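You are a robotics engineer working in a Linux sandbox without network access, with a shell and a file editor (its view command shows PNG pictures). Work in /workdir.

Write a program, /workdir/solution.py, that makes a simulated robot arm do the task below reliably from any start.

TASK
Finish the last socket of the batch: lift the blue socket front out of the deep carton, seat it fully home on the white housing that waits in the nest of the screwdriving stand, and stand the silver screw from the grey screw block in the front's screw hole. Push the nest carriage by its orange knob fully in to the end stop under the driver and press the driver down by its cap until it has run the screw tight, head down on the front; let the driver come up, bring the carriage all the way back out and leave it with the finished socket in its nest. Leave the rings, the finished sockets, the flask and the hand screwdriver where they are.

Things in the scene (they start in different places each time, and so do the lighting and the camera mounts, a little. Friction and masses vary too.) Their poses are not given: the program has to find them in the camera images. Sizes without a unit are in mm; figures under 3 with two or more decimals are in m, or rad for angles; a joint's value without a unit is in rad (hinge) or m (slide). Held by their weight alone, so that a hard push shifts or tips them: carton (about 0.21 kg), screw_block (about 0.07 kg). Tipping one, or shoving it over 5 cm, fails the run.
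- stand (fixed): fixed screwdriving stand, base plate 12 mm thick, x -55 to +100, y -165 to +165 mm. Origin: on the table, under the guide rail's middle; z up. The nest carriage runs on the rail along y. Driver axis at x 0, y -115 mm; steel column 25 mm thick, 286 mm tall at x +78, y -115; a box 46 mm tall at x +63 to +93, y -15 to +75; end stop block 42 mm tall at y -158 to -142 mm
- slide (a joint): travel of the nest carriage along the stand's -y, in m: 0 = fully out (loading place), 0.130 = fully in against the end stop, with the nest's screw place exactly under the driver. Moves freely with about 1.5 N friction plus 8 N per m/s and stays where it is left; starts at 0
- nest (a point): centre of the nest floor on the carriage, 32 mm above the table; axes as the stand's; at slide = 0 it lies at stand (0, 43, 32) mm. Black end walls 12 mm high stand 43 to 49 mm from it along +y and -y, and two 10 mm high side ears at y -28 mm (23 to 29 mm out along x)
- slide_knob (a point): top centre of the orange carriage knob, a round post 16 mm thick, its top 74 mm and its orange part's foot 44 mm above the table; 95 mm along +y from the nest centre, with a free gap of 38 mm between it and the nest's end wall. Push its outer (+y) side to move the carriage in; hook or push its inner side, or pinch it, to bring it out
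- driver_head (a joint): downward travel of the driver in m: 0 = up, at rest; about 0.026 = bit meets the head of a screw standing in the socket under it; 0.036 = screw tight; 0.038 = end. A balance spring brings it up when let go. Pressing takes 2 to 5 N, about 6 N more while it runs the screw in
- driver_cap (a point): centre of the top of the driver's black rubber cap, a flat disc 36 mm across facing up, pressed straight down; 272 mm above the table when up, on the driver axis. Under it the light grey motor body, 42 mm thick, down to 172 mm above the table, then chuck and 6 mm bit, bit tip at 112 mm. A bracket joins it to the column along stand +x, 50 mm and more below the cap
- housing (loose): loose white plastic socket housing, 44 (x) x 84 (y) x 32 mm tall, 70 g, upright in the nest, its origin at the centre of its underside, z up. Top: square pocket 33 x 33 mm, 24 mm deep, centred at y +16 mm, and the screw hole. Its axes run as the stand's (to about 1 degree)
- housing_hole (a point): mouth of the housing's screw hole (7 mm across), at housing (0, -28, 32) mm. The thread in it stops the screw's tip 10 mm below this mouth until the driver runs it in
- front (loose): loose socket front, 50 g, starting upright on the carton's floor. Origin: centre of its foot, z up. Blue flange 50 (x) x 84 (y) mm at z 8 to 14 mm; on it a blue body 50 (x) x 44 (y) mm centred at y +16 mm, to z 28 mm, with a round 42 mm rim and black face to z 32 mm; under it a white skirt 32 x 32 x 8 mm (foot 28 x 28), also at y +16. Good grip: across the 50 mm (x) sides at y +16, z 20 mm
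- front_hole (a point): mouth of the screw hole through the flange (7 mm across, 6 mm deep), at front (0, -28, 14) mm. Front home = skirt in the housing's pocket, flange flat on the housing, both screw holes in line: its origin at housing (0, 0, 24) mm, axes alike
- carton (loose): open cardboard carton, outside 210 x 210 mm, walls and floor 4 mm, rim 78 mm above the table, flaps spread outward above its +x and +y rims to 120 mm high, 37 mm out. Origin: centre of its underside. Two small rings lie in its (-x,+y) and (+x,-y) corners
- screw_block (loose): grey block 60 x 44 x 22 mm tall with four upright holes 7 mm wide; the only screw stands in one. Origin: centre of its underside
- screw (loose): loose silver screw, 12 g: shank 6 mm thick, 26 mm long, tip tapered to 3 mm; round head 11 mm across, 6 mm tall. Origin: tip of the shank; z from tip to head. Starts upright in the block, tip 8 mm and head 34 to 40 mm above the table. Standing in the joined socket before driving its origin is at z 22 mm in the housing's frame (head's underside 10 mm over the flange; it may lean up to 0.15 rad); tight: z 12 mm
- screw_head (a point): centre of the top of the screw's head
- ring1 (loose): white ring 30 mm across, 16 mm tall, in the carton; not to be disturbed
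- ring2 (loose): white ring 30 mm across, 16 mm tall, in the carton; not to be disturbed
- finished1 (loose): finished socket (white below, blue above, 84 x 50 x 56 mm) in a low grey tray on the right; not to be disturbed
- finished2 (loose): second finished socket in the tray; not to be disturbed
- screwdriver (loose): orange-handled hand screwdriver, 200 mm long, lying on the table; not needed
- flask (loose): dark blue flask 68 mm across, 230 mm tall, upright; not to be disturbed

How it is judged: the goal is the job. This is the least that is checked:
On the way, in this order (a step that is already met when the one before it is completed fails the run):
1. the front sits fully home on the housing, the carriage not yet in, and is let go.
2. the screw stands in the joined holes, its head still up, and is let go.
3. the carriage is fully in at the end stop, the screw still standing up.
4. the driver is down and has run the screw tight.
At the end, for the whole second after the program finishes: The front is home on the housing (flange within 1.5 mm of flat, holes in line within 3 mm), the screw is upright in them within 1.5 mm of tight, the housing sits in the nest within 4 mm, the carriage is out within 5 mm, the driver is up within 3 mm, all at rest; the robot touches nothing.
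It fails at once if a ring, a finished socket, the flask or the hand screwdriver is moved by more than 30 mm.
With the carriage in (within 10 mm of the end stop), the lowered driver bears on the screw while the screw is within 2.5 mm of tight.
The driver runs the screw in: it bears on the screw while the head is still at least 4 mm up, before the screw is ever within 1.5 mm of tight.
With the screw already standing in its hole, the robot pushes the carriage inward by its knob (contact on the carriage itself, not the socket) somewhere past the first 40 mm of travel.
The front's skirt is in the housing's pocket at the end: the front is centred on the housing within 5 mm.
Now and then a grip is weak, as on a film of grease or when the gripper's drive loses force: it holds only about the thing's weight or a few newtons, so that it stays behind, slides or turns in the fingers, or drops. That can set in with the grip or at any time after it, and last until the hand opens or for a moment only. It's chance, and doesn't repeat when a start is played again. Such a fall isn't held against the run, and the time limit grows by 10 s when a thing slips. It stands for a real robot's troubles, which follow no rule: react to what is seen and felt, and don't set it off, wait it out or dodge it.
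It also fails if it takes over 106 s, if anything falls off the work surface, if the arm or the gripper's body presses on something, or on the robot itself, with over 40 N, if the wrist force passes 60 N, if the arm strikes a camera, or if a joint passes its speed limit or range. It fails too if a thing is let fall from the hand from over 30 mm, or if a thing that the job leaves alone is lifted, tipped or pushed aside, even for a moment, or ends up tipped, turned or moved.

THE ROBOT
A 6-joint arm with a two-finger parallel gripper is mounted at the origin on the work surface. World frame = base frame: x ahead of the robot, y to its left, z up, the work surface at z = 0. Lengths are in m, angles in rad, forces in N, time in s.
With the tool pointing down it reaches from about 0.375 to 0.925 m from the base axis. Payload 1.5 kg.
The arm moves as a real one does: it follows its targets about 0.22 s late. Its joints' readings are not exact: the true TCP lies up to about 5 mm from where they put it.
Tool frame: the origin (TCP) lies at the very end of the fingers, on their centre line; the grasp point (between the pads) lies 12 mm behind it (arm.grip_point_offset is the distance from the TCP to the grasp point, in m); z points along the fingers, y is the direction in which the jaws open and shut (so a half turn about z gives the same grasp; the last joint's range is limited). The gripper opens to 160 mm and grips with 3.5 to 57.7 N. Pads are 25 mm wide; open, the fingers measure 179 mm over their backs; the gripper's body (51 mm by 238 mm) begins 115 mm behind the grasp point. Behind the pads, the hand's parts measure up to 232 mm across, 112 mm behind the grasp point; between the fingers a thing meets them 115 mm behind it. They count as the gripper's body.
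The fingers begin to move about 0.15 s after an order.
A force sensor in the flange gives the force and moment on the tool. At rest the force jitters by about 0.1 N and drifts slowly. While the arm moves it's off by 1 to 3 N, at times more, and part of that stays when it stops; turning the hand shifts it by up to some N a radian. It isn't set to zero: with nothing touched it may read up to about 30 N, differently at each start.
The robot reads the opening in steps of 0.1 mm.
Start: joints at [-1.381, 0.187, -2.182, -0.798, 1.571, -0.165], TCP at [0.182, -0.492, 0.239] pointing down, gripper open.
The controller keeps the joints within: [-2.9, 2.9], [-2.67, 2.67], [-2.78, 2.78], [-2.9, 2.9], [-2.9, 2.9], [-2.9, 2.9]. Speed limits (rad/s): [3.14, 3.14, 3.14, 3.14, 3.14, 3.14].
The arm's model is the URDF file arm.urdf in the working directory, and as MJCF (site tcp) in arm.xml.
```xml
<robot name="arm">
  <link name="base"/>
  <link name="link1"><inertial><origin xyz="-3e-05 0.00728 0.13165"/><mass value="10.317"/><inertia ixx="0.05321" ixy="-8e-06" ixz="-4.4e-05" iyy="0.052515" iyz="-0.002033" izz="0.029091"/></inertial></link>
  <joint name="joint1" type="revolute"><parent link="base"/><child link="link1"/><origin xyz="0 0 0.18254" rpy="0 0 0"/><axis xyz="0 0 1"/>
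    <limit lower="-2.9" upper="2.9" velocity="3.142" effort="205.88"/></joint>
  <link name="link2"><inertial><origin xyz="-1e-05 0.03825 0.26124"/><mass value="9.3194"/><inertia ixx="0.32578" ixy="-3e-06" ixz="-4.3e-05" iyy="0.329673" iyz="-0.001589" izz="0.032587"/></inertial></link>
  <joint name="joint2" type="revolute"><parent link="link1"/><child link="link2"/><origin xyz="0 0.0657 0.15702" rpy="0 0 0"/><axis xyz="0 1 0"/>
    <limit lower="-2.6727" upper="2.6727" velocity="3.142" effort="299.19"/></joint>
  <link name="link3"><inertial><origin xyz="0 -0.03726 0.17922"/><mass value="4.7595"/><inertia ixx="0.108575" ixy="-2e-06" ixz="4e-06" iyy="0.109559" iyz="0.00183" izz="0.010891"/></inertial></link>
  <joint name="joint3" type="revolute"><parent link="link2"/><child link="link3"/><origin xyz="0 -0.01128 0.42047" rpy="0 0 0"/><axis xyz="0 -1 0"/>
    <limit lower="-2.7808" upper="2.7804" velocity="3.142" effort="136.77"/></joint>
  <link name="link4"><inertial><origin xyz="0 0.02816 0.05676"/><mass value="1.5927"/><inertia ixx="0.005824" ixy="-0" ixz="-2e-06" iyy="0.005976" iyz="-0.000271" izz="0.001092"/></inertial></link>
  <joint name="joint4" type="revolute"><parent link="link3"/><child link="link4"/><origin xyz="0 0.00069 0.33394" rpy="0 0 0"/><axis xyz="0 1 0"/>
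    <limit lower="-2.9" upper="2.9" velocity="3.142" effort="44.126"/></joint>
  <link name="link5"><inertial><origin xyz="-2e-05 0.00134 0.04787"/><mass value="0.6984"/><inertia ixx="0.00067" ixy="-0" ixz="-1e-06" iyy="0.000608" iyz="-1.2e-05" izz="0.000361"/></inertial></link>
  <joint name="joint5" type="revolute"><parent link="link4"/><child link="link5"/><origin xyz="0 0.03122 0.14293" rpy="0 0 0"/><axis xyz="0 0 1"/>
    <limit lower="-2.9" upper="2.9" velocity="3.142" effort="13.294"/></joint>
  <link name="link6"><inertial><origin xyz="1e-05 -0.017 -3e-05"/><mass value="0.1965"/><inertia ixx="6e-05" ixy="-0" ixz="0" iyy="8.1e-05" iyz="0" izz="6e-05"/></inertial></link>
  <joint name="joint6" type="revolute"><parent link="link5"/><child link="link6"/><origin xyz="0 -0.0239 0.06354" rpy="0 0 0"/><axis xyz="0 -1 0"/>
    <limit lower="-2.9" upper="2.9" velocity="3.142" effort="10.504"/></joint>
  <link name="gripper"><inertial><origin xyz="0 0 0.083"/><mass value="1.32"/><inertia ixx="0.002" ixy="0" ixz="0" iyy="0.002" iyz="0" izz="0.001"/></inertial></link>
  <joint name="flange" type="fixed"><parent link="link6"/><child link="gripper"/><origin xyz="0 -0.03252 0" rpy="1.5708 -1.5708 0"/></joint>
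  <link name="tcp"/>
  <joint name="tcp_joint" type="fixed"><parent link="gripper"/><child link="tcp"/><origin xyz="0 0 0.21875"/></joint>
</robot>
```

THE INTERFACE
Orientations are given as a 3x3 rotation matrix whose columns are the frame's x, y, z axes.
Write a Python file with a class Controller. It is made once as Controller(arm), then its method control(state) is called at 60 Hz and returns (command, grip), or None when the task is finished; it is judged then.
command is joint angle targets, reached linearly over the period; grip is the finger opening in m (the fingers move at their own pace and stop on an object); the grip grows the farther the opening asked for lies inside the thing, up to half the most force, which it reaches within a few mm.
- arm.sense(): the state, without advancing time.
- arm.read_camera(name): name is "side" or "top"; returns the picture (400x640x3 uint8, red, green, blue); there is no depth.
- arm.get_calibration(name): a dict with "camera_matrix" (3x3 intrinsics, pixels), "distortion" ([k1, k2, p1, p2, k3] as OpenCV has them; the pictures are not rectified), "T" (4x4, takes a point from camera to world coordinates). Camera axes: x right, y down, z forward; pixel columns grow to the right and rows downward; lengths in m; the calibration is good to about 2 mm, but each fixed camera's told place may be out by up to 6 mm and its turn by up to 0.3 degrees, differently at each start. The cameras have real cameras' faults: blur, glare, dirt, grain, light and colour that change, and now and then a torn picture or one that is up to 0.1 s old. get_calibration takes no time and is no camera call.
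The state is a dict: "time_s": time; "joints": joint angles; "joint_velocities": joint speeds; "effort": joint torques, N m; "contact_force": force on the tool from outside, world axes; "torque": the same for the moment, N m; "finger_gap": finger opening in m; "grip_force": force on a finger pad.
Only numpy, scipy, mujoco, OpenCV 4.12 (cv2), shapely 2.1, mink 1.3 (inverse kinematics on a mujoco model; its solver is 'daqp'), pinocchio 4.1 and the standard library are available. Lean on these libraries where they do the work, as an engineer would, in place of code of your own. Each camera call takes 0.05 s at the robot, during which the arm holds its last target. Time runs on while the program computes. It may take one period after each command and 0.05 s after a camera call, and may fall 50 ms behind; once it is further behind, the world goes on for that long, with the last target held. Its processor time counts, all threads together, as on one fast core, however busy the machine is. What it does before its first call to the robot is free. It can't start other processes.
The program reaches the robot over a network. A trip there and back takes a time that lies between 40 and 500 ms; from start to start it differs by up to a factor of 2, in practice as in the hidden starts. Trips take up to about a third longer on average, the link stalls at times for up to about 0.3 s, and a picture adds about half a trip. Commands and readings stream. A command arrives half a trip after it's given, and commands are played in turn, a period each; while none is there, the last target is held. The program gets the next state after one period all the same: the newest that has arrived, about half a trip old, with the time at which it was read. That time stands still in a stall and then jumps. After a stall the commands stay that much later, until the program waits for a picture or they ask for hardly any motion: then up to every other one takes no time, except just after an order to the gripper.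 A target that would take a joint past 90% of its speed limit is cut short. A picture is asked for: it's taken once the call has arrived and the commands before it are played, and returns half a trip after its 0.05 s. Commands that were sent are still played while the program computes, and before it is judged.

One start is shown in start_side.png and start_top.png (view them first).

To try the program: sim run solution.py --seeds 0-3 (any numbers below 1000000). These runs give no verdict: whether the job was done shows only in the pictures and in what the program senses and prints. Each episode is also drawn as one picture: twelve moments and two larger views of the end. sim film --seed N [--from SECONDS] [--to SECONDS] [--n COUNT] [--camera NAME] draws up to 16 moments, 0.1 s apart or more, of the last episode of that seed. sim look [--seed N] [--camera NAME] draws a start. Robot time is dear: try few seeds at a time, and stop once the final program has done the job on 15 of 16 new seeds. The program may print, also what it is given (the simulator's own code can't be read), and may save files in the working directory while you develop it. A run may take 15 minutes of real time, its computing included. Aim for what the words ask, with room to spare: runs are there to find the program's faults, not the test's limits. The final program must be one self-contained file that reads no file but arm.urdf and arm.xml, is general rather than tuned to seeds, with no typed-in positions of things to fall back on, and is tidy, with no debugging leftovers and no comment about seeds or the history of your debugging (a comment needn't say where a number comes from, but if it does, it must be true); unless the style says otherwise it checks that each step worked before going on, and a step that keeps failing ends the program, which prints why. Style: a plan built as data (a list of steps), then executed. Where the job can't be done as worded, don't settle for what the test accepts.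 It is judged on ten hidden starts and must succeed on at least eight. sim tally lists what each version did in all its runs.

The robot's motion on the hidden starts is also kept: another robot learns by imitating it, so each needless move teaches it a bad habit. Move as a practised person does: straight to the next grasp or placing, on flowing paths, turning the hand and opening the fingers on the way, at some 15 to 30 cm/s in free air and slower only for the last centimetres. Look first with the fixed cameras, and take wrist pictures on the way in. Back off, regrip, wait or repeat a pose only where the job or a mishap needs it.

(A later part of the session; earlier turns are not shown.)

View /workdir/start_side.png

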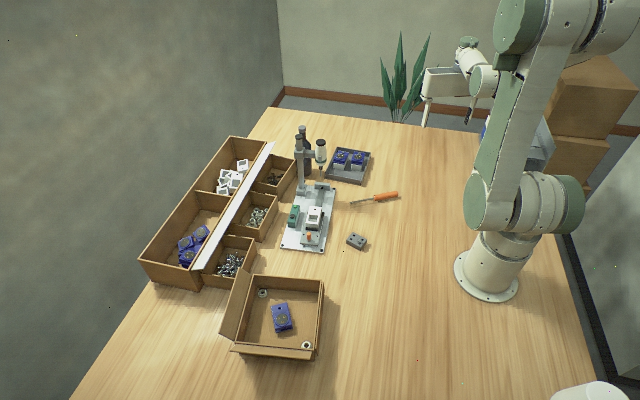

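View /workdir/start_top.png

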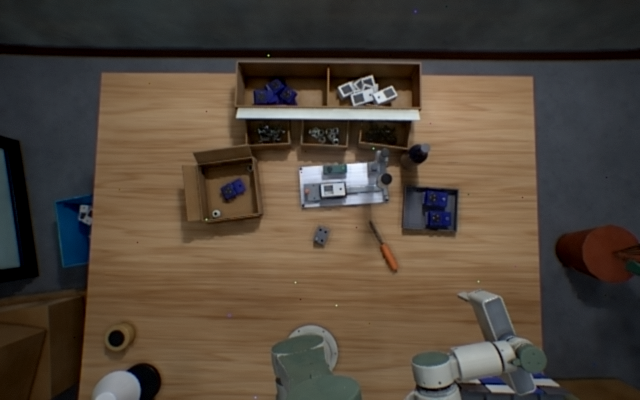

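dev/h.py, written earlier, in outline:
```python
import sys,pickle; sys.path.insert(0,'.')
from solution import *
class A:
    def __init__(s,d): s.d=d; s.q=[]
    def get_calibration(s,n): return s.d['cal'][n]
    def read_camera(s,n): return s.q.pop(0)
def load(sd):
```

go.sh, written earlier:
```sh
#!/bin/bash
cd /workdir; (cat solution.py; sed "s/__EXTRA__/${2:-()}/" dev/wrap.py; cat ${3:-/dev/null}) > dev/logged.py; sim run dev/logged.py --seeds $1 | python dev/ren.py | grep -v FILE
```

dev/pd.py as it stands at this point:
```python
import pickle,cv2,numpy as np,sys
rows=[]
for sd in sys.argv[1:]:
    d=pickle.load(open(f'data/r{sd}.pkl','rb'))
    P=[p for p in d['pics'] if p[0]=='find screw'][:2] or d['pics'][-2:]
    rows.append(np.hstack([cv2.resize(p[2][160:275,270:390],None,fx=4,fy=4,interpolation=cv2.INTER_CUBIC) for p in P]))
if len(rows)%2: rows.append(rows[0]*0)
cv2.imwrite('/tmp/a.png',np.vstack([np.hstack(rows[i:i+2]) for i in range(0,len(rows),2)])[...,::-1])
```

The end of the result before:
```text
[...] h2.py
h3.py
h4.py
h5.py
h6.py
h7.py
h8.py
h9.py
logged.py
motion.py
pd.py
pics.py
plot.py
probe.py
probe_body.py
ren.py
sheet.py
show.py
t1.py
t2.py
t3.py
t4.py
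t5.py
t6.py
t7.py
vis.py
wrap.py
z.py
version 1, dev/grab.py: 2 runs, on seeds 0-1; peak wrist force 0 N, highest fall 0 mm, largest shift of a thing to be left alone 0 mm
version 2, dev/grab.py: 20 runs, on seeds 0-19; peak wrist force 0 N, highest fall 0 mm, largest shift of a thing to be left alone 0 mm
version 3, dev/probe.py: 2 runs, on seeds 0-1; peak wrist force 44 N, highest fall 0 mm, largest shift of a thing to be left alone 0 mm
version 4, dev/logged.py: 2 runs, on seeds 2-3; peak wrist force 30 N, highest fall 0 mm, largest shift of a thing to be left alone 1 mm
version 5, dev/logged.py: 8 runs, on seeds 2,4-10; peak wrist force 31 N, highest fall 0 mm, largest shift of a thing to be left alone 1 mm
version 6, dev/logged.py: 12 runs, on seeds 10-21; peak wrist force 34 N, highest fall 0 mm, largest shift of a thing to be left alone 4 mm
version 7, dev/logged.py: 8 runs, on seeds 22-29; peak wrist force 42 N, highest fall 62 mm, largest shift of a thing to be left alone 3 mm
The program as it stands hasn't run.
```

```bash
cd /workdir && sed -n 786,815p solution.py; echo ......; sed -n 1085,1160p solution.py
```

```bash
cd /workdir && dev/go.sh 30-35 2>&1 | grep -v drawn
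```

```text
        hand = self.hand
        grasp = shifted(self.front, *FRONT_GRIP)
        hand.prepare_for(grasp[3])
        hand.opening = 84 * MM
        over = at_height(grasp, 150 if abs(grasp[3]) < 1 else 190)
        yield from hand.move(Way(over, rounding=0.08), Way(raised(grasp, 25)), Way(grasp, 0.1))
        yield from hand.settle(10)
        if not (yield from hand.grip(FRONT_WIDTH)):
            raise Setback('the fingers did not close firmly on the front')

    def carry_front(self):
        hand = self.hand
        hover = shifted(self.on_stand(POCKET_Y - self.slide, HOVER_Z), *FRONT_GRIP)
        height = CARRY_Z + FRONT_GRIP[2]
        yield from self.carry('front', Way(at_height(hand.target, height)),
                              Way(at_height(hover, height), rounding=0.025), Way(hover, 0.1))
        yield from hand.settle(1)
        if not hand.holding():
            raise Setback('the front slipped out of the fingers')

    def over_nest(self, front, hand=None):
        return {'hand': self.hand.pose if hand is None else hand, 'front': front,
                'carriage': self.on_stand(-self.slide, 0), 'stand': self.stand}

    def see_front(self, expected, gap):
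        front, match = self.eyes.front_in_fingers(self.over_nest(expected), gap)
        print('   see', match, offset(expected, front))
        if match < 0.55 or abs(front[4]) > 0.3:
            raise Setback('the front is askew')
        return front
......
        def head_at(y, z):
            return shifted(tip, *(head_to_hand + (0, y, z)))

        start = head_at(HEAD_TO_TIP + 11, 3.5)
        yield from self.carry('screw', Way(at_height(hand.target, CARRY_Z + 15)),
                              Way(at_height(start, CARRY_Z + 15), rounding=0.02), Way(raised(start, 15)), Way(start, GENTLE))
        hand.opening = LIGHT_GRIP * MM
        yield from hand.settle(1)
        arc = [Way(head_at(HEAD_TO_TIP * np.sin(lean), HEAD_TO_TIP * np.cos(lean)), 0.02, 0.003)
               for lean in np.radians([83, 70, 55, 40, 25])]
        yield from hand.move(*arc, Way(head_at(3, HEAD_TO_TIP), 0.02))
        yield from hand.settle(0.8)
        hand.opening = (HEAD_WIDTH - 8) * MM
        self.screw_grip = tuple(head_to_hand + (0, 0, HEAD_TO_TIP))
        if not hand.holding():
            raise Setback('the screw slipped out of the fingers')


# A step: what to do, the step that follows, and the step to go to for each kind of setback.
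Step = namedtuple('Step', 'name action then remedies')
REGRIP_FRONT = {Setback: 'put front down'}
REGAIN_SCREW = {LeftBehind: 'pick screw', Unsure: 'feel for screw', Setback: 'find screw'}
PLAN = [
    Step('survey', Job.survey, 'pick front', {Setback: 'survey'}),
    Step('pick front', Job.pick_front, 'carry front', REGRIP_FRONT),
    Step('carry front', Job.carry_front, 'aim front', REGRIP_FRONT),
    Step('aim front', Job.aim_front, 'seat front', REGRIP_FRONT),
    Step('seat front', Job.seat_front, 'leave front', REGRIP_FRONT),
    Step('leave front', Job.leave_front, 'pick screw', {Setback: 'find front'}),
    Step('pick screw', Job.pick_screw, 'carry screw', REGAIN_SCREW),
    Step('carry screw', Job.carry_screw, 'stand screw', REGAIN_SCREW),
    Step('stand screw', Job.stand_screw, 'push in', REGAIN_SCREW),
    Step('push in', Job.push_in, 'go to cap', {}),
    Step('go to cap', Job.go_to_cap, 'drive', {}),
    Step('drive', Job.drive, 'pull out', {}),
    Step('pull out', Job.pull_out, 'withdraw', {}),
    Step('withdraw', Job.withdraw, None, {}),
    # After a mishap only:
    Step('put front down', Job.put_front_down, 'find front', {}),
    Step('find front', Job.find_front, 'pick front', {Setback: 'find front'}),
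    Step('feel for screw', Job.feel_for_screw, 'push in', {Setback: 'find screw'}),
    Step('find screw', Job.find_screw, 'pick screw', {Fallen: 'pick lying screw', Setback: 'find screw'}),
    Step('pick lying screw', Job.pick_lying_screw, 'right screw', {Setback: 'find screw'}),
    Step('right screw', Job.right_screw, 'carry screw', {Setback: 'find screw'}),
]
MOST_SETBACKS = 3


class Controller:
    def __init__(self, arm):
        self.job = Job(arm)
        self.periods = self.execute(PLAN)

    def execute(self, plan):
        steps, setbacks = {step.name: step for step in plan}, Counter()
        self.step = plan[0]
        while True:
            try:
                yield from self.step.action(self.job)
                following = self.step.then
            except Setback as setback:
                setbacks[self.step.name] += 1
                following = self.step.remedies.get(type(setback)) if setbacks[self.step.name] < MOST_SETBACKS else None
                print(f'{"Setback" if following else "Giving up"} at "{self.step.name}": {setback}')
            if not following:
                return
            self.step = steps[following]

    def control(self, state):
        self.job.hand.update(state)
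        if next(self.periods, 'finished') == 'finished':
            return None
        return self.job.hand.command()
```

```text
seed 30: ran (28.51 s, 2.74 s of it while the program computed)
  peaks (forces smoothed over 0.04 s; joint_speed as a share of its limit): {'wrist_N': 5.97, 'joint_speed': 0.24}
  printed:
    stand 0.856712281703949 0.6588073372840881 [10.445 -1.314  0.   ] 0.0
    front 0.9089367985725403 0.8892509341239929 [-0.053  1.809  0.   ] 0.0040000000000000036
    screw block 0.9168640971183777 0.7254709601402283 [1.775 0.023 0.   ] 0.0
       pitch 1.9610156591472303
       see 0.93451285 [-0.76   0.204  0.   ]
       error [0.674 2.943]
       seat 0.5436245022481523
       pitch 6.49792193996962
       see 0.9389905 [1.163 3.558 0.   ]
    Setback at "leave front": the front does not sit flat on the housing
    front 0.5581873059272766 0.309905081987381 [-7.28  68.538  0.   ] 0.06400000000000006
    front 0.8222610354423523 0.44962334632873535 [0.223 0.254 0.   ] 0.05600000000000005
    Setback at "find front": the front is not seen clearly by both cameras
    front 0.8285295367240906 0.44760656356811523 [0.259 0.512 0.   ] 0.05600000000000005
    front 0.8212900757789612 0.44938769936561584 [0.3   0.344 0.   ] 0.05600000000000005
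    Setback at "find front": the front is not seen clearly by both cameras
    front 0.8274442553520203 0.44872042536735535 [0.487 0.247 0.   ] 0.05600000000000005
    front 0.8289826512336731 0.45201680064201355 [0.475 0.433 0.   ] 0.05600000000000005
    Giving up at "find front": the front is not seen clearly by both cameras
     pick front 0.0, carry front 6.4, seat front 9.3, leave front 12.5, find front 12.8,
seed 31: ran (45.94 s, 3.58 s of it while the program computed)
  peaks (forces smoothed over 0.04 s; joint_speed as a share of its limit): {'wrist_N': 15.74, 'joint_speed': 0.28}
  printed:
    stand 0.824679434299469 0.7402214407920837 [-12.307  -3.954   0.   ] 0.0
    front 0.9201604723930359 0.9160642027854919 [-1.816 -2.373  0.   ] 0.0040000000000000036
    screw block 0.8966733813285828 0.8403787612915039 [ 0.061 -1.738  0.   ] 0.0
       pitch -0.3194935673264834
       see 0.865525 [ 1.113 -2.614  0.   ]
       error [-1.098  2.821]
       seat 0.6574800383291335
       pitch 7.191053780308748
       see 0.86441475 [0.519 4.126 0.   ]
    Setback at "leave front": the front does not sit flat on the housing
    front 0.5169782638549805 0.4685784876346588 [-1.587 -3.359  0.   ] 0.0
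    front 0.8629045486450195 0.732033908367157 [-0.265  1.615  0.   ] 0.06400000000000006
    front 0.8529345989227295 0.7199075222015381 [-0.743  2.176  0.   ] 0.06400000000000006
       pitch -0.724939180683849
       see 0.8714705 [-1.152  3.728  0.   ]
       slid [ 0.1    0.017 -4.387]
       carriage -0.7795624388445846
       error [-0.101 -0.24 ]
       seat 12.06494386604623
       pitch -1.003293599189021
       see 0.8571689 [  3.444 -10.549   0.   ]
       carriage -0.45324062364622997
       error [-1.165 -0.39 ]
       seat 0.2772515222729255
       pitch 7.378316776546023
       see 0.86550474 [-0.976  4.392  0.   ]
    Setback at "leave front": the front does not sit flat on the housing
    front 0.5237349271774292 0.48104703426361084 [-6.45 -1.13  0.  ] 0.0
    front 0.8464023470878601 0.7211596369743347 [-0.178  2.562  0.   ] 0.06400000000000006
    front 0.8595018982887268 0.7138094902038574 [ 0.594 -3.072  0.   ] 0.05600000000000005
       pitch -1.6451148693916093
       see 0.86021584 [-0.245  0.654  0.   ]
       carriage -0.6908830411490132
       error [0.254 1.721]
       seat 0.922654167499648
       pitch 7.510576714864782
       see 0.8730712 [-0.455  4.314  0.   ]
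    Giving up at "leave front": the front does not sit flat on the housing
     pick front 0.0, carry front 6.2, seat front 9.1, leave front 12.1, find front 12.4, pick front 17.7, carry front 22.5, seat front 23.8, leave front 28.7, find front 29.0, pick front 34.2, carry front 39.2, seat front 40.5, leave front 43.3,
seed 32: ran (38.33 s, 1.43 s of it while the program computed)
  peaks (forces smoothed over 0.04 s; joint_speed as a share of its limit): {'wrist_N': 32.81, 'joint_speed': 0.31}
  printed:
    stand 0.7705307602882385 0.7787436246871948 [ 1.635 -5.652  0.   ] 0.0
    front 0.8763707876205444 0.9274795651435852 [ 0.799 -1.098  0.   ] 0.0040000000000000036
    screw block 0.8851438760757446 0.9135854840278625 [0.413 1.916 0.   ] 0.0
       pitch 0.14133420036824895
       see 0.95436966 [-0.323 -0.668  0.   ]
       error [ 0.268 -1.03 ]
       seat 0.7787019676032958
       pitch 0.1295818175481245
       see 0.9541132 [ 0.039 -0.305  0.   ]
       screw 0 0 True 53.76701293523131
       stop True [-0.132 -4.459  0.023]
       drive True [  0.608  -0.002 -34.653] 7.25636279076885
       out True [-0.126  1.608 -0.046]
     pick front 0.0, carry front 6.3, seat front 9.3, leave front 12.2, pick screw 12.5, carry screw 15.3, stand screw 17.2, push in 21.0, go to cap 25.0, drive 27.5, pull out 30.8, withdraw 35.2,
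seed 33: ran (37.96 s, 1.37 s of it while the program computed)
  peaks (forces smoothed over 0.04 s; joint_speed as a share of its limit): {'wrist_N': 33.72, 'joint_speed': 0.32}
  printed:
    stand 0.8076464533805847 0.7995023727416992 [-6.418  5.973  0.   ] 0.0
    front 0.9004989266395569 0.9164461493492126 [-0.055 -4.745  0.   ] 0.0040000000000000036
    screw block 0.9368108510971069 0.9004833102226257 [ 1.481 -1.277  0.   ] 0.0
       pitch 3.686917722084026
       see 0.9135324 [-2.207  0.201  0.   ]
       error [2.364 2.071]
       seat 1.8942439164556373
       pitch 2.787149415552983
       see 0.8735381 [-0.208 -1.208  0.   ]
       screw 0 0 True 53.96375221696785
       stop True [-0.461 -2.992 -0.295]
       drive True [  0.632   0.027 -34.872] 6.68842971002881
       out True [-0.59   1.011 -0.405]
     pick front 0.0, carry front 6.3, seat front 9.2, leave front 11.9, pick screw 12.2, carry screw 15.3, stand screw 17.1, push in 20.9, go to cap 24.8, drive 27.4, pull out 30.3, withdraw 34.8,
seed 34: ran (36.79 s, 1.31 s of it while the program computed)
  peaks (forces smoothed over 0.04 s; joint_speed as a share of its limit): {'wrist_N': 33.66, 'joint_speed': 0.33}
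  printed:
    stand 0.8392099738121033 0.680609405040741 [-3.001  5.154  0.   ] 0.0
    front 0.8919382691383362 0.9049013257026672 [3.76  0.534 0.   ] 0.0040000000000000036
    screw block 0.8900805115699768 0.8619676232337952 [-1.353 -1.681  0.   ] 0.0
       pitch 0.6708473905474895
       see 0.93885493 [-2.336  0.718  0.   ]
       error [2.194 3.673]
       seat 0.7491260445140757
       pitch -0.18721475794587267
       see 0.84116846 [ 0.013 -0.473  0.   ]
       screw 0 0 True 54.105973467641945
       stop True [-0.121 -1.193 -0.174]
       drive True [  0.642   0.154 -34.912] 7.609288483857293
       out True [-0.368  1.553 -0.078]
     pick front 0.0, carry front 6.3, seat front 9.0, leave front 11.8, pick screw 12.1, carry screw 14.8, stand screw 16.6, push in 20.8, go to cap 24.5, drive 27.2, pull out 29.5, withdraw 33.9,
seed 35: ran (37.64 s, 1.11 s of it while the program computed)
  peaks (forces smoothed over 0.04 s; joint_speed as a share of its limit): {'wrist_N': 32.88, 'joint_speed': 0.33}
  printed:
    stand 0.8614881038665771 0.8298770785331726 [-5.323  6.635  0.   ] 0.0
    front 0.9379022717475891 0.9007470607757568 [ 2.227 -3.39   0.   ] 0.0040000000000000036
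    screw block 0.9135138392448425 0.8790557980537415 [-1.607  2.153  0.   ] 0.0
       pitch 1.6652751519954587
       see 0.8953119 [-2.138  1.571  0.   ]
       error [1.809 2.567]
       seat 0.845288877782735
       pitch 0.6243620086844496
       see 0.87212247 [-0.518 -0.724  0.   ]
       screw 0 0 True 53.57772298170411
       stop True [ 0.078 -3.973 -0.135]
       drive True [  0.725   0.332 -34.802] 6.837121042170224
       out True [-0.156  1.519 -0.048]
     pick front 0.0, carry front 6.4, seat front 9.4, leave front 12.2, pick screw 12.5, carry screw 15.5, stand screw 17.2, push in 21.1, go to cap 25.0, drive 27.7, pull out 30.2, withdraw 34.6,
6 run
```

```bash
cd /workdir && cat > dev/h10.py <<'E'
from h import *
rows=[]
for sd in sys.argv[1:]:
    d,a,e=load(sd); S=e.find_stand(); row=[]
    for tag,n,pic,st,k in d['pics']:
        if n=='side' and tag in('leave front','find front','end') and len(row)<4:
            u=np.int32(e.side.project(place(S,(0,45,60)))); im=cv2.resize(pic[u[1]-28:u[1]+28,u[0]-32:u[0]+32,::-1],None,fx=7,fy=7,interpolation=cv2.INTER_CUBIC); cv2.putText(im,sd+tag,(2,15),0,.6,(255,0,0)); row.append(im)
    while len(row)<4: row.append(row[0]*0)
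    rows.append(np.hstack(row))
cv2.imwrite('/tmp/a.png',np.vstack(rows))
E
python dev/h10.py 30 31 32
```

View /tmp/a.png

```text
stand 0.856712281703949 0.6588073372840881 [10.4 -1.3  0. ] 0.0
stand 0.824679434299469 0.7402214407920837 [-12.3  -4.    0. ] 0.0
stand 0.7705307602882385 0.7787436246871948 [ 1.6 -5.6  0. ] 0.0
```

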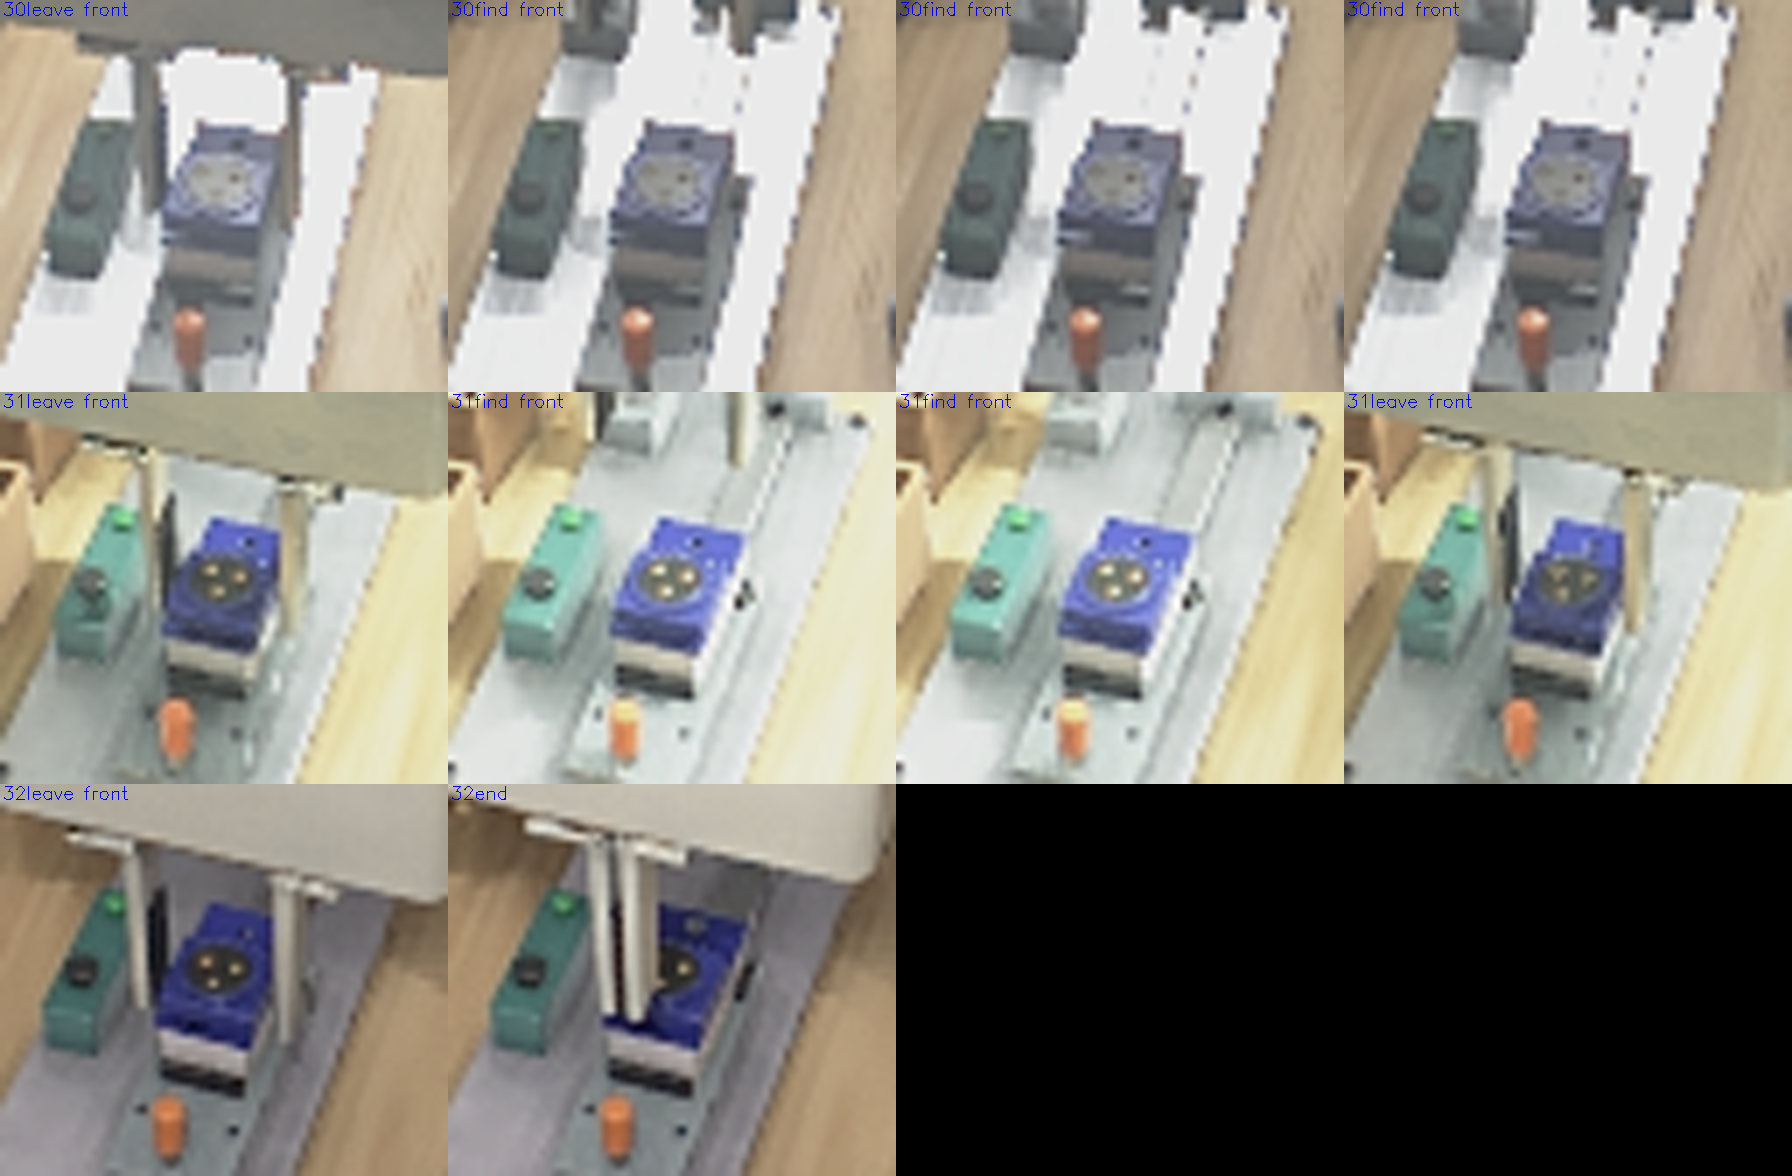

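```bash
cd /workdir && cat > dev/h11.py <<'E'
from h import *
import io,contextlib
rows=[]
for sd in sys.argv[1:]:
    d,a,e=load(sd)
    with contextlib.redirect_stdout(io.StringIO()): S=e.find_stand()
    for idx,(tag,n,pic,st,k) in enumerate(d['pics'][2:],2):
        if n!='side' or d['pics'][idx-1][1]=='top' or k==0: continue
        P=d['log'][k-1][3]; gap=d['log'][k-1][4]*1e3; gap=50 if gap<55 else 64
        if len(P)<5: P=np.r_[P,0]
        if P[2]>.1 or np.linalg.norm(P[:2]-place(S,(0,56,0))[:2])>.03: continue
        exp=shifted(P,0,3,-8); 
        if gap==64: exp[2]=.056
        e.pictures[e.side]=np.float32(pic)
        poses={'hand':P,'front':exp,'carriage':S,'stand':S}
        _, rough = search(FRONT, e.side, e.pictures[e.side], exp[2] / MM, 0.003, around(exp, 0.018), [exp[3]])
        hand = shifted(P, x=offset(exp, rough)[0])
        fit = e.fit_over_nest('front', {**poses, 'hand': hand, 'front': rough}, gap); start=fit.poses
        out=[]
        for nearer,pitch,free in ((-2,0,[]),(-4,0,TILT),(3,.25,TILT)):
            fit.poses = np.array([shifted(rough, y=nearer) + (0, 0, 0, 0, pitch), *start[1:]])
            fit.refine(SLIDE+free+SLIDE_SECOND,rounds=10).explain(); out.append('p%5.1f y%5.1f c%4.0f m%.2f |'%(np.degrees(fit.poses[0,4]),offset(S,fit.poses[0])[1]-59,fit.cost,fit.match))
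            if not free: c0=fit.cost; cm=1e9
            else: cm=min(cm,fit.cost)
        print(sd,tag[:11].ljust(11),gap,'z%.0f'%(exp[2]*1e3),*out,'%.2f'%(cm/c0))
E
python dev/h11.py 2 3 4 5 6 7 8 9 10 11 12 13 14 15 16 17 18 19 20 21 22 23 24 25 26 27 28 29 30 31 32 33 34 35 2>&1 | tail -100
```

```text
2 carry the f 50 z75 p  0.0 y  5.1 c 103 m0.94 | p  0.7 y  5.1 c 101 m0.94 | p  0.8 y  5.2 c 102 m0.94 | 0.98
3 carry the f 50 z75 p  0.0 y  2.3 c  85 m0.89 | p  0.6 y  2.5 c  83 m0.89 | p  0.6 y  2.5 c  84 m0.89 | 0.98
4 carry the f 50 z75 p  0.0 y  3.4 c 185 m0.86 | p  2.4 y  3.8 c 177 m0.87 | p  2.4 y  3.8 c 177 m0.87 | 0.96
5 carry the f 50 z75 p  0.0 y  2.9 c  97 m0.96 | p  0.9 y  3.3 c  95 m0.96 | p  0.9 y  3.3 c  95 m0.96 | 0.97
6 carry the f 50 z75 p  0.0 y  7.0 c 139 m0.86 | p  4.4 y  7.0 c 111 m0.87 | p  4.5 y  7.0 c 110 m0.87 | 0.79
7 carry the f 50 z75 p  0.0 y  1.6 c 135 m0.80 | p  1.3 y  2.0 c 128 m0.81 | p  1.3 y  2.0 c 128 m0.81 | 0.95
8 carry the f 50 z75 p  0.0 y  2.0 c  94 m0.85 | p  0.1 y  2.0 c  94 m0.85 | p  0.1 y  2.0 c  94 m0.84 | 1.00
9 carry the f 50 z75 p  0.0 y  4.5 c  61 m0.93 | p  1.4 y  4.7 c  59 m0.93 | p  1.4 y  4.7 c  59 m0.93 | 0.96
10 carry front 50 z80 p  0.0 y  1.0 c  66 m0.94 | p  2.6 y  2.1 c  62 m0.94 | p  2.6 y  2.0 c  62 m0.94 | 0.93
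10 carry front 50 z79 p  0.0 y  0.9 c  66 m0.94 | p  2.8 y  1.9 c  60 m0.94 | p  2.8 y  2.0 c  60 m0.94 | 0.91
10 carry front 50 z79 p  0.0 y  0.9 c  63 m0.94 | p  2.9 y  2.0 c  56 m0.95 | p  2.9 y  2.0 c  57 m0.95 | 0.89
11 carry front 50 z79 p  0.0 y  0.3 c 119 m0.83 | p -0.3 y  0.3 c 119 m0.83 | p -0.3 y  0.3 c 118 m0.83 | 1.00
11 leave front 64 z56 p  0.0 y -1.0 c 116 m0.82 | p  0.4 y -1.0 c 115 m0.82 | p  6.9 y  3.3 c 126 m0.83 | 1.00
12 carry front 50 z79 p  0.0 y -0.4 c 148 m0.86 | p  1.0 y  0.1 c 143 m0.87 | p  1.4 y  0.2 c 141 m0.87 | 0.95
12 carry front 50 z79 p  0.0 y -4.3 c 144 m0.88 | p  1.8 y -3.1 c 140 m0.89 | p  1.6 y -3.2 c 140 m0.89 | 0.97
12 carry front 50 z79 p  0.0 y -4.0 c 138 m0.88 | p  2.1 y -2.8 c 133 m0.89 | p  2.0 y -2.8 c 134 m0.89 | 0.97
13 carry front 50 z80 p  0.0 y  0.0 c  74 m0.93 | p -0.4 y -0.0 c  75 m0.93 | p -0.4 y -0.1 c  75 m0.93 | 1.01
13 leave front 64 z56 p  0.0 y -0.7 c  68 m0.93 | p  0.6 y -0.5 c  68 m0.93 | p  6.2 y  2.7 c 100 m0.92 | 1.00
14 carry front 50 z79 p  0.0 y -0.4 c  78 m0.83 | p -0.3 y -0.5 c  78 m0.83 | p -0.3 y -0.5 c  78 m0.83 | 1.00
14 leave front 64 z56 p  0.0 y -0.9 c  92 m0.80 | p -0.4 y -0.9 c  92 m0.80 | p  6.0 y  3.2 c 113 m0.78 | 0.99
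15 carry front 50 z79 p  0.0 y  0.1 c  89 m0.82 | p  1.4 y  0.5 c  88 m0.82 | p  1.1 y  0.6 c  92 m0.82 | 0.99
15 leave front 64 z56 p  0.0 y -0.6 c  97 m0.84 | p  1.1 y -0.2 c  95 m0.84 | p  4.9 y  2.5 c 102 m0.83 | 0.99
16 carry front 50 z80 p  0.0 y -0.0 c 118 m0.82 | p  1.7 y  0.4 c 111 m0.82 | p  1.8 y  0.4 c 112 m0.82 | 0.94
16 leave front 64 z56 p  0.0 y -0.8 c  77 m0.88 | p  1.4 y -0.5 c  73 m0.88 | p  5.9 y  3.0 c  81 m0.88 | 0.95
17 carry front 50 z79 p  0.0 y  0.4 c 113 m0.95 | p  0.2 y  0.4 c 113 m0.95 | p  0.1 y  0.4 c 114 m0.95 | 1.00
17 leave front 64 z56 p  0.0 y -0.6 c 113 m0.94 | p  0.6 y -0.4 c 112 m0.94 | p  5.8 y  3.0 c 132 m0.94 | 0.99
18 carry front 50 z80 p  0.0 y  1.0 c 137 m0.87 | p  0.7 y  1.2 c 136 m0.88 | p  0.7 y  1.2 c 136 m0.88 | 0.99
18 carry front 50 z80 p  0.0 y  1.3 c 137 m0.87 | p  0.4 y  1.5 c 138 m0.87 | p  0.4 y  1.4 c 138 m0.87 | 1.00
19 carry front 50 z79 p  0.0 y  2.8 c  72 m0.91 | p  1.3 y  3.0 c  70 m0.91 | p  1.4 y  3.1 c  70 m0.91 | 0.96
19 leave front 64 z56 p  0.0 y -0.8 c  65 m0.94 | p  2.9 y  0.2 c  57 m0.94 | p  5.0 y  2.7 c  64 m0.94 | 0.88
20 carry front 50 z80 p  0.0 y  1.7 c 119 m0.86 | p  0.5 y  1.7 c 119 m0.86 | p  0.5 y  1.7 c 119 m0.86 | 1.00
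20 leave front 64 z56 p  0.0 y -1.0 c  92 m0.89 | p  0.1 y -1.0 c  91 m0.89 | p  6.2 y  3.1 c 123 m0.89 | 1.00
21 carry front 50 z80 p  0.0 y  1.1 c 229 m0.86 | p  3.9 y  2.2 c 216 m0.86 | p  3.9 y  2.2 c 215 m0.86 | 0.94
21 carry front 50 z80 p  0.0 y  7.2 c 230 m0.83 | p  2.7 y  8.1 c 220 m0.83 | p  2.7 y  8.0 c 219 m0.83 | 0.95
21 carry front 50 z80 p  0.0 y  6.7 c 218 m0.84 | p  3.7 y  8.0 c 204 m0.85 | p  3.7 y  8.1 c 204 m0.85 | 0.94
22 carry front 50 z79 p  0.0 y  0.5 c 105 m0.87 | p  1.8 y  1.1 c  97 m0.88 | p  1.9 y  1.0 c  98 m0.88 | 0.92
22 leave front 64 z56 p  0.0 y -1.1 c 126 m0.85 | p  1.8 y -0.5 c 117 m0.85 | p  6.2 y  2.7 c 147 m0.84 | 0.93
23 carry front 50 z79 p  0.0 y  9.4 c 150 m0.87 | p -0.1 y  9.4 c 150 m0.87 | p -0.1 y  9.3 c 148 m0.87 | 0.99
23 seat front  50 z76 p  0.0 y -0.6 c 141 m0.84 | p -1.1 y -0.8 c 139 m0.84 | p -1.2 y -0.8 c 139 m0.84 | 0.99
23 seat front  50 z74 p  0.0 y  8.2 c 136 m0.85 | p -2.0 y  7.7 c 131 m0.85 | p -1.9 y  7.7 c 131 m0.85 | 0.96
23 seat front  50 z74 p  0.0 y  7.9 c 143 m0.85 | p -2.6 y  7.3 c 136 m0.85 | p -2.7 y  7.3 c 136 m0.85 | 0.95
23 seat front  50 z67 p  0.0 y  8.3 c 120 m0.88 | p  1.6 y  8.8 c 117 m0.88 | p  7.0 y 12.3 c 128 m0.87 | 0.98
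23 seat front  50 z67 p  0.0 y  4.6 c 130 m0.87 | p  1.0 y  4.8 c 129 m0.88 | p  1.0 y  4.9 c 129 m0.88 | 0.99
23 carry front 50 z79 p  0.0 y  1.6 c 130 m0.86 | p  0.4 y  1.6 c 127 m0.86 | p  0.3 y  1.6 c 128 m0.86 | 0.98
23 seat front  50 z64 p  0.0 y  1.3 c 133 m0.87 | p -0.4 y  1.3 c 133 m0.87 | p -0.4 y  1.3 c 133 m0.87 | 1.00
23 seat front  50 z64 p  0.0 y  0.0 c 121 m0.86 | p -0.3 y -0.0 c 121 m0.86 | p -0.3 y -0.0 c 120 m0.86 | 1.00
23 leave front 64 z56 p  0.0 y -3.3 c 106 m0.92 | p  0.7 y -3.3 c 105 m0.92 | p  0.8 y -3.3 c 104 m0.92 | 0.98
24 carry front 50 z79 p  0.0 y  3.1 c  79 m0.92 | p  2.2 y  3.6 c  70 m0.92 | p  2.2 y  3.6 c  71 m0.92 | 0.89
24 seat front  50 z63 p  0.0 y -0.2 c  88 m0.92 | p  0.7 y -0.1 c  85 m0.92 | p  0.5 y -0.4 c  87 m0.92 | 0.97
24 seat front  50 z62 p  0.0 y -4.7 c  89 m0.90 | p  0.9 y -4.6 c  88 m0.90 | p  1.0 y -4.6 c  87 m0.90 | 0.98
24 seat front  50 z61 p  0.0 y  1.9 c  94 m0.89 | p -0.4 y  1.8 c  94 m0.89 | p -0.4 y  1.8 c  96 m0.89 | 1.00
24 seat front  50 z61 p  0.0 y -0.6 c  89 m0.90 | p -0.6 y -0.7 c  89 m0.90 | p -0.5 y -0.7 c  89 m0.90 | 1.00
24 seat front  50 z61 p  0.0 y -3.3 c  90 m0.89 | p -0.8 y -3.5 c  90 m0.89 | p -0.8 y -3.6 c  90 m0.89 | 0.99
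24 carry front 50 z79 p  0.0 y  0.4 c  82 m0.89 | p -1.0 y  0.2 c  81 m0.89 | p -1.0 y  0.2 c  81 m0.89 | 0.99
24 seat front  50 z65 p  0.0 y  0.3 c 103 m0.88 | p -0.9 y  0.1 c 101 m0.88 | p -0.9 y  0.0 c 101 m0.88 | 0.98
24 seat front  50 z65 p  0.0 y -1.9 c 103 m0.89 | p -0.7 y -2.0 c 101 m0.90 | p  0.7 y -2.8 c  94 m0.90 | 0.91
24 seat front  50 z65 p  0.0 y  4.6 c 103 m0.87 | p -1.0 y  4.2 c 102 m0.87 | p -1.0 y  4.2 c 102 m0.87 | 0.99
24 seat front  50 z65 p  0.0 y  1.2 c 105 m0.88 | p -1.6 y  0.8 c 101 m0.88 | p -1.5 y  0.8 c 101 m0.88 | 0.96
24 seat front  50 z65 p  0.0 y -1.7 c 101 m0.89 | p -1.0 y -2.0 c  99 m0.89 | p  0.4 y -2.9 c  96 m0.89 | 0.95
24 carry front 50 z79 p  0.0 y  0.5 c  80 m0.90 | p -0.7 y  0.4 c  80 m0.90 | p -0.6 y  0.4 c  79 m0.90 | 0.98
24 seat front  50 z65 p  0.0 y  0.4 c 113 m0.86 | p -1.2 y  0.1 c 110 m0.86 | p -1.1 y  0.0 c 110 m0.86 | 0.97
24 seat front  50 z65 p  0.0 y -2.1 c  93 m0.90 | p -0.7 y -2.2 c  92 m0.90 | p  0.5 y -2.8 c  90 m0.90 | 0.97
24 seat front  50 z65 p  0.0 y  4.3 c 101 m0.87 | p -1.1 y  4.0 c 101 m0.88 | p -1.0 y  3.9 c 100 m0.88 | 0.99
24 seat front  50 z65 p  0.0 y  0.6 c 104 m0.88 | p -1.3 y  0.2 c 102 m0.89 | p -1.4 y  0.2 c 100 m0.89 | 0.97
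24 seat front  50 z65 p  0.0 y -1.7 c 103 m0.90 | p -1.2 y -1.9 c 102 m0.90 | p  0.4 y -2.7 c 102 m0.90 | 0.99
25 carry front 50 z79 p  0.0 y -0.0 c 119 m0.77 | p -0.6 y -0.1 c 120 m0.77 | p -0.6 y -0.1 c 120 m0.77 | 1.01
25 leave front 64 z56 p  0.0 y -0.6 c 115 m0.79 | p  0.4 y -0.6 c 115 m0.79 | p  6.4 y  3.3 c 118 m0.79 | 0.99
26 carry front 50 z80 p  0.0 y  2.0 c 103 m0.89 | p  2.0 y  2.3 c  93 m0.89 | p  2.0 y  2.3 c  91 m0.90 | 0.89
26 leave front 64 z56 p  0.0 y -1.5 c  86 m0.91 | p  0.3 y -1.5 c  86 m0.91 | p  5.5 y  3.1 c 123 m0.90 | 1.00
27 carry front 50 z80 p  0.0 y  0.3 c 150 m0.78 | p -0.5 y  0.3 c 151 m0.78 | p -0.4 y  0.3 c 150 m0.78 | 1.00
27 leave front 64 z56 p  0.0 y -0.6 c 132 m0.82 | p -0.1 y -0.6 c 131 m0.82 | p  7.3 y  3.9 c 133 m0.84 | 0.99
28 carry front 50 z80 p  0.0 y -0.3 c  74 m0.70 | p  0.1 y -0.3 c  75 m0.70 | p -0.0 y -0.4 c  78 m0.68 | 1.00
28 carry front 50 z80 p  0.0 y  1.8 c  66 m0.78 | p  0.7 y  1.8 c  67 m0.78 | p  0.5 y  1.7 c  70 m0.76 | 1.01
28 leave front 64 z56 p  0.0 y -0.8 c  46 m0.79 | p  0.9 y -0.6 c  46 m0.80 | p  6.0 y  3.3 c  48 m0.80 | 0.99
29 carry front 50 z80 p  0.0 y  2.6 c  53 m0.90 | p  0.8 y  2.8 c  52 m0.91 | p  0.9 y  2.8 c  52 m0.91 | 0.98
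29 leave front 64 z56 p  0.0 y -1.2 c  54 m0.92 | p  0.8 y -1.0 c  53 m0.92 | p  6.6 y  3.1 c  84 m0.90 | 0.98
30 carry front 50 z80 p  0.0 y  0.8 c  30 m0.94 | p  1.9 y  1.2 c  29 m0.94 | p  2.0 y  1.3 c  29 m0.94 | 0.95
30 leave front 64 z56 p  0.0 y -0.5 c  31 m0.93 | p  2.1 y -0.0 c  29 m0.94 | p  6.5 y  3.4 c  28 m0.94 | 0.90
31 carry front 50 z80 p  0.0 y -2.3 c  89 m0.86 | p -0.3 y -2.2 c  88 m0.87 | p -0.1 y -2.2 c  87 m0.87 | 0.98
31 leave front 64 z56 p  0.0 y -0.7 c 107 m0.84 | p -0.0 y -0.7 c 108 m0.84 | p  6.9 y  3.9 c 103 m0.86 | 0.97
31 carry front 50 z79 p  0.0 y  4.1 c  77 m0.88 | p -0.8 y  4.0 c  75 m0.88 | p -0.8 y  4.0 c  77 m0.88 | 0.97
31 seat front  50 z73 p  0.0 y  4.1 c 100 m0.85 | p -0.3 y  4.0 c  99 m0.85 | p -0.5 y  3.9 c 100 m0.85 | 1.00
31 leave front 64 z56 p  0.0 y -0.1 c  94 m0.85 | p -0.6 y -0.1 c  91 m0.85 | p  7.2 y  4.3 c  88 m0.87 | 0.94
31 carry front 50 z79 p  0.0 y  0.6 c 100 m0.87 | p -1.6 y  0.4 c  96 m0.86 | p -1.6 y  0.4 c  97 m0.86 | 0.96
31 leave front 64 z56 p  0.0 y -0.6 c  96 m0.86 | p -0.3 y -0.5 c  98 m0.86 | p  7.3 y  4.1 c  91 m0.87 | 0.95
32 carry front 50 z79 p  0.0 y  0.2 c  77 m0.95 | p  0.2 y  0.2 c  75 m0.96 | p  0.1 y  0.2 c  76 m0.96 | 0.98
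32 leave front 64 z56 p  0.0 y -0.5 c  84 m0.96 | p  0.1 y -0.4 c  85 m0.95 | p  6.2 y  2.8 c 108 m0.95 | 1.00
33 carry front 50 z79 p  0.0 y -0.6 c  58 m0.91 | p  3.6 y  0.9 c  49 m0.91 | p  3.6 y  0.9 c  49 m0.91 | 0.85
33 leave front 64 z56 p  0.0 y -1.4 c  65 m0.87 | p  2.8 y -0.3 c  60 m0.87 | p  2.7 y -0.4 c  60 m0.87 | 0.92
34 carry front 50 z79 p  0.0 y  1.5 c  62 m0.94 | p  0.6 y  1.4 c  60 m0.94 | p  0.7 y  1.5 c  60 m0.94 | 0.97
34 leave front 64 z56 p  0.0 y -0.8 c  88 m0.86 | p -0.2 y -0.7 c  89 m0.86 | p  5.2 y  2.9 c  96 m0.85 | 1.01
35 carry front 50 z80 p  0.0 y  1.9 c  82 m0.90 | p  1.7 y  2.0 c  76 m0.90 | p  1.7 y  2.0 c  75 m0.90 | 0.92
35 leave front 64 z56 p  0.0 y -1.1 c  76 m0.90 | p  0.6 y -1.1 c  75 m0.90 | p  6.2 y  3.6 c  98 m0.89 | 0.99
```

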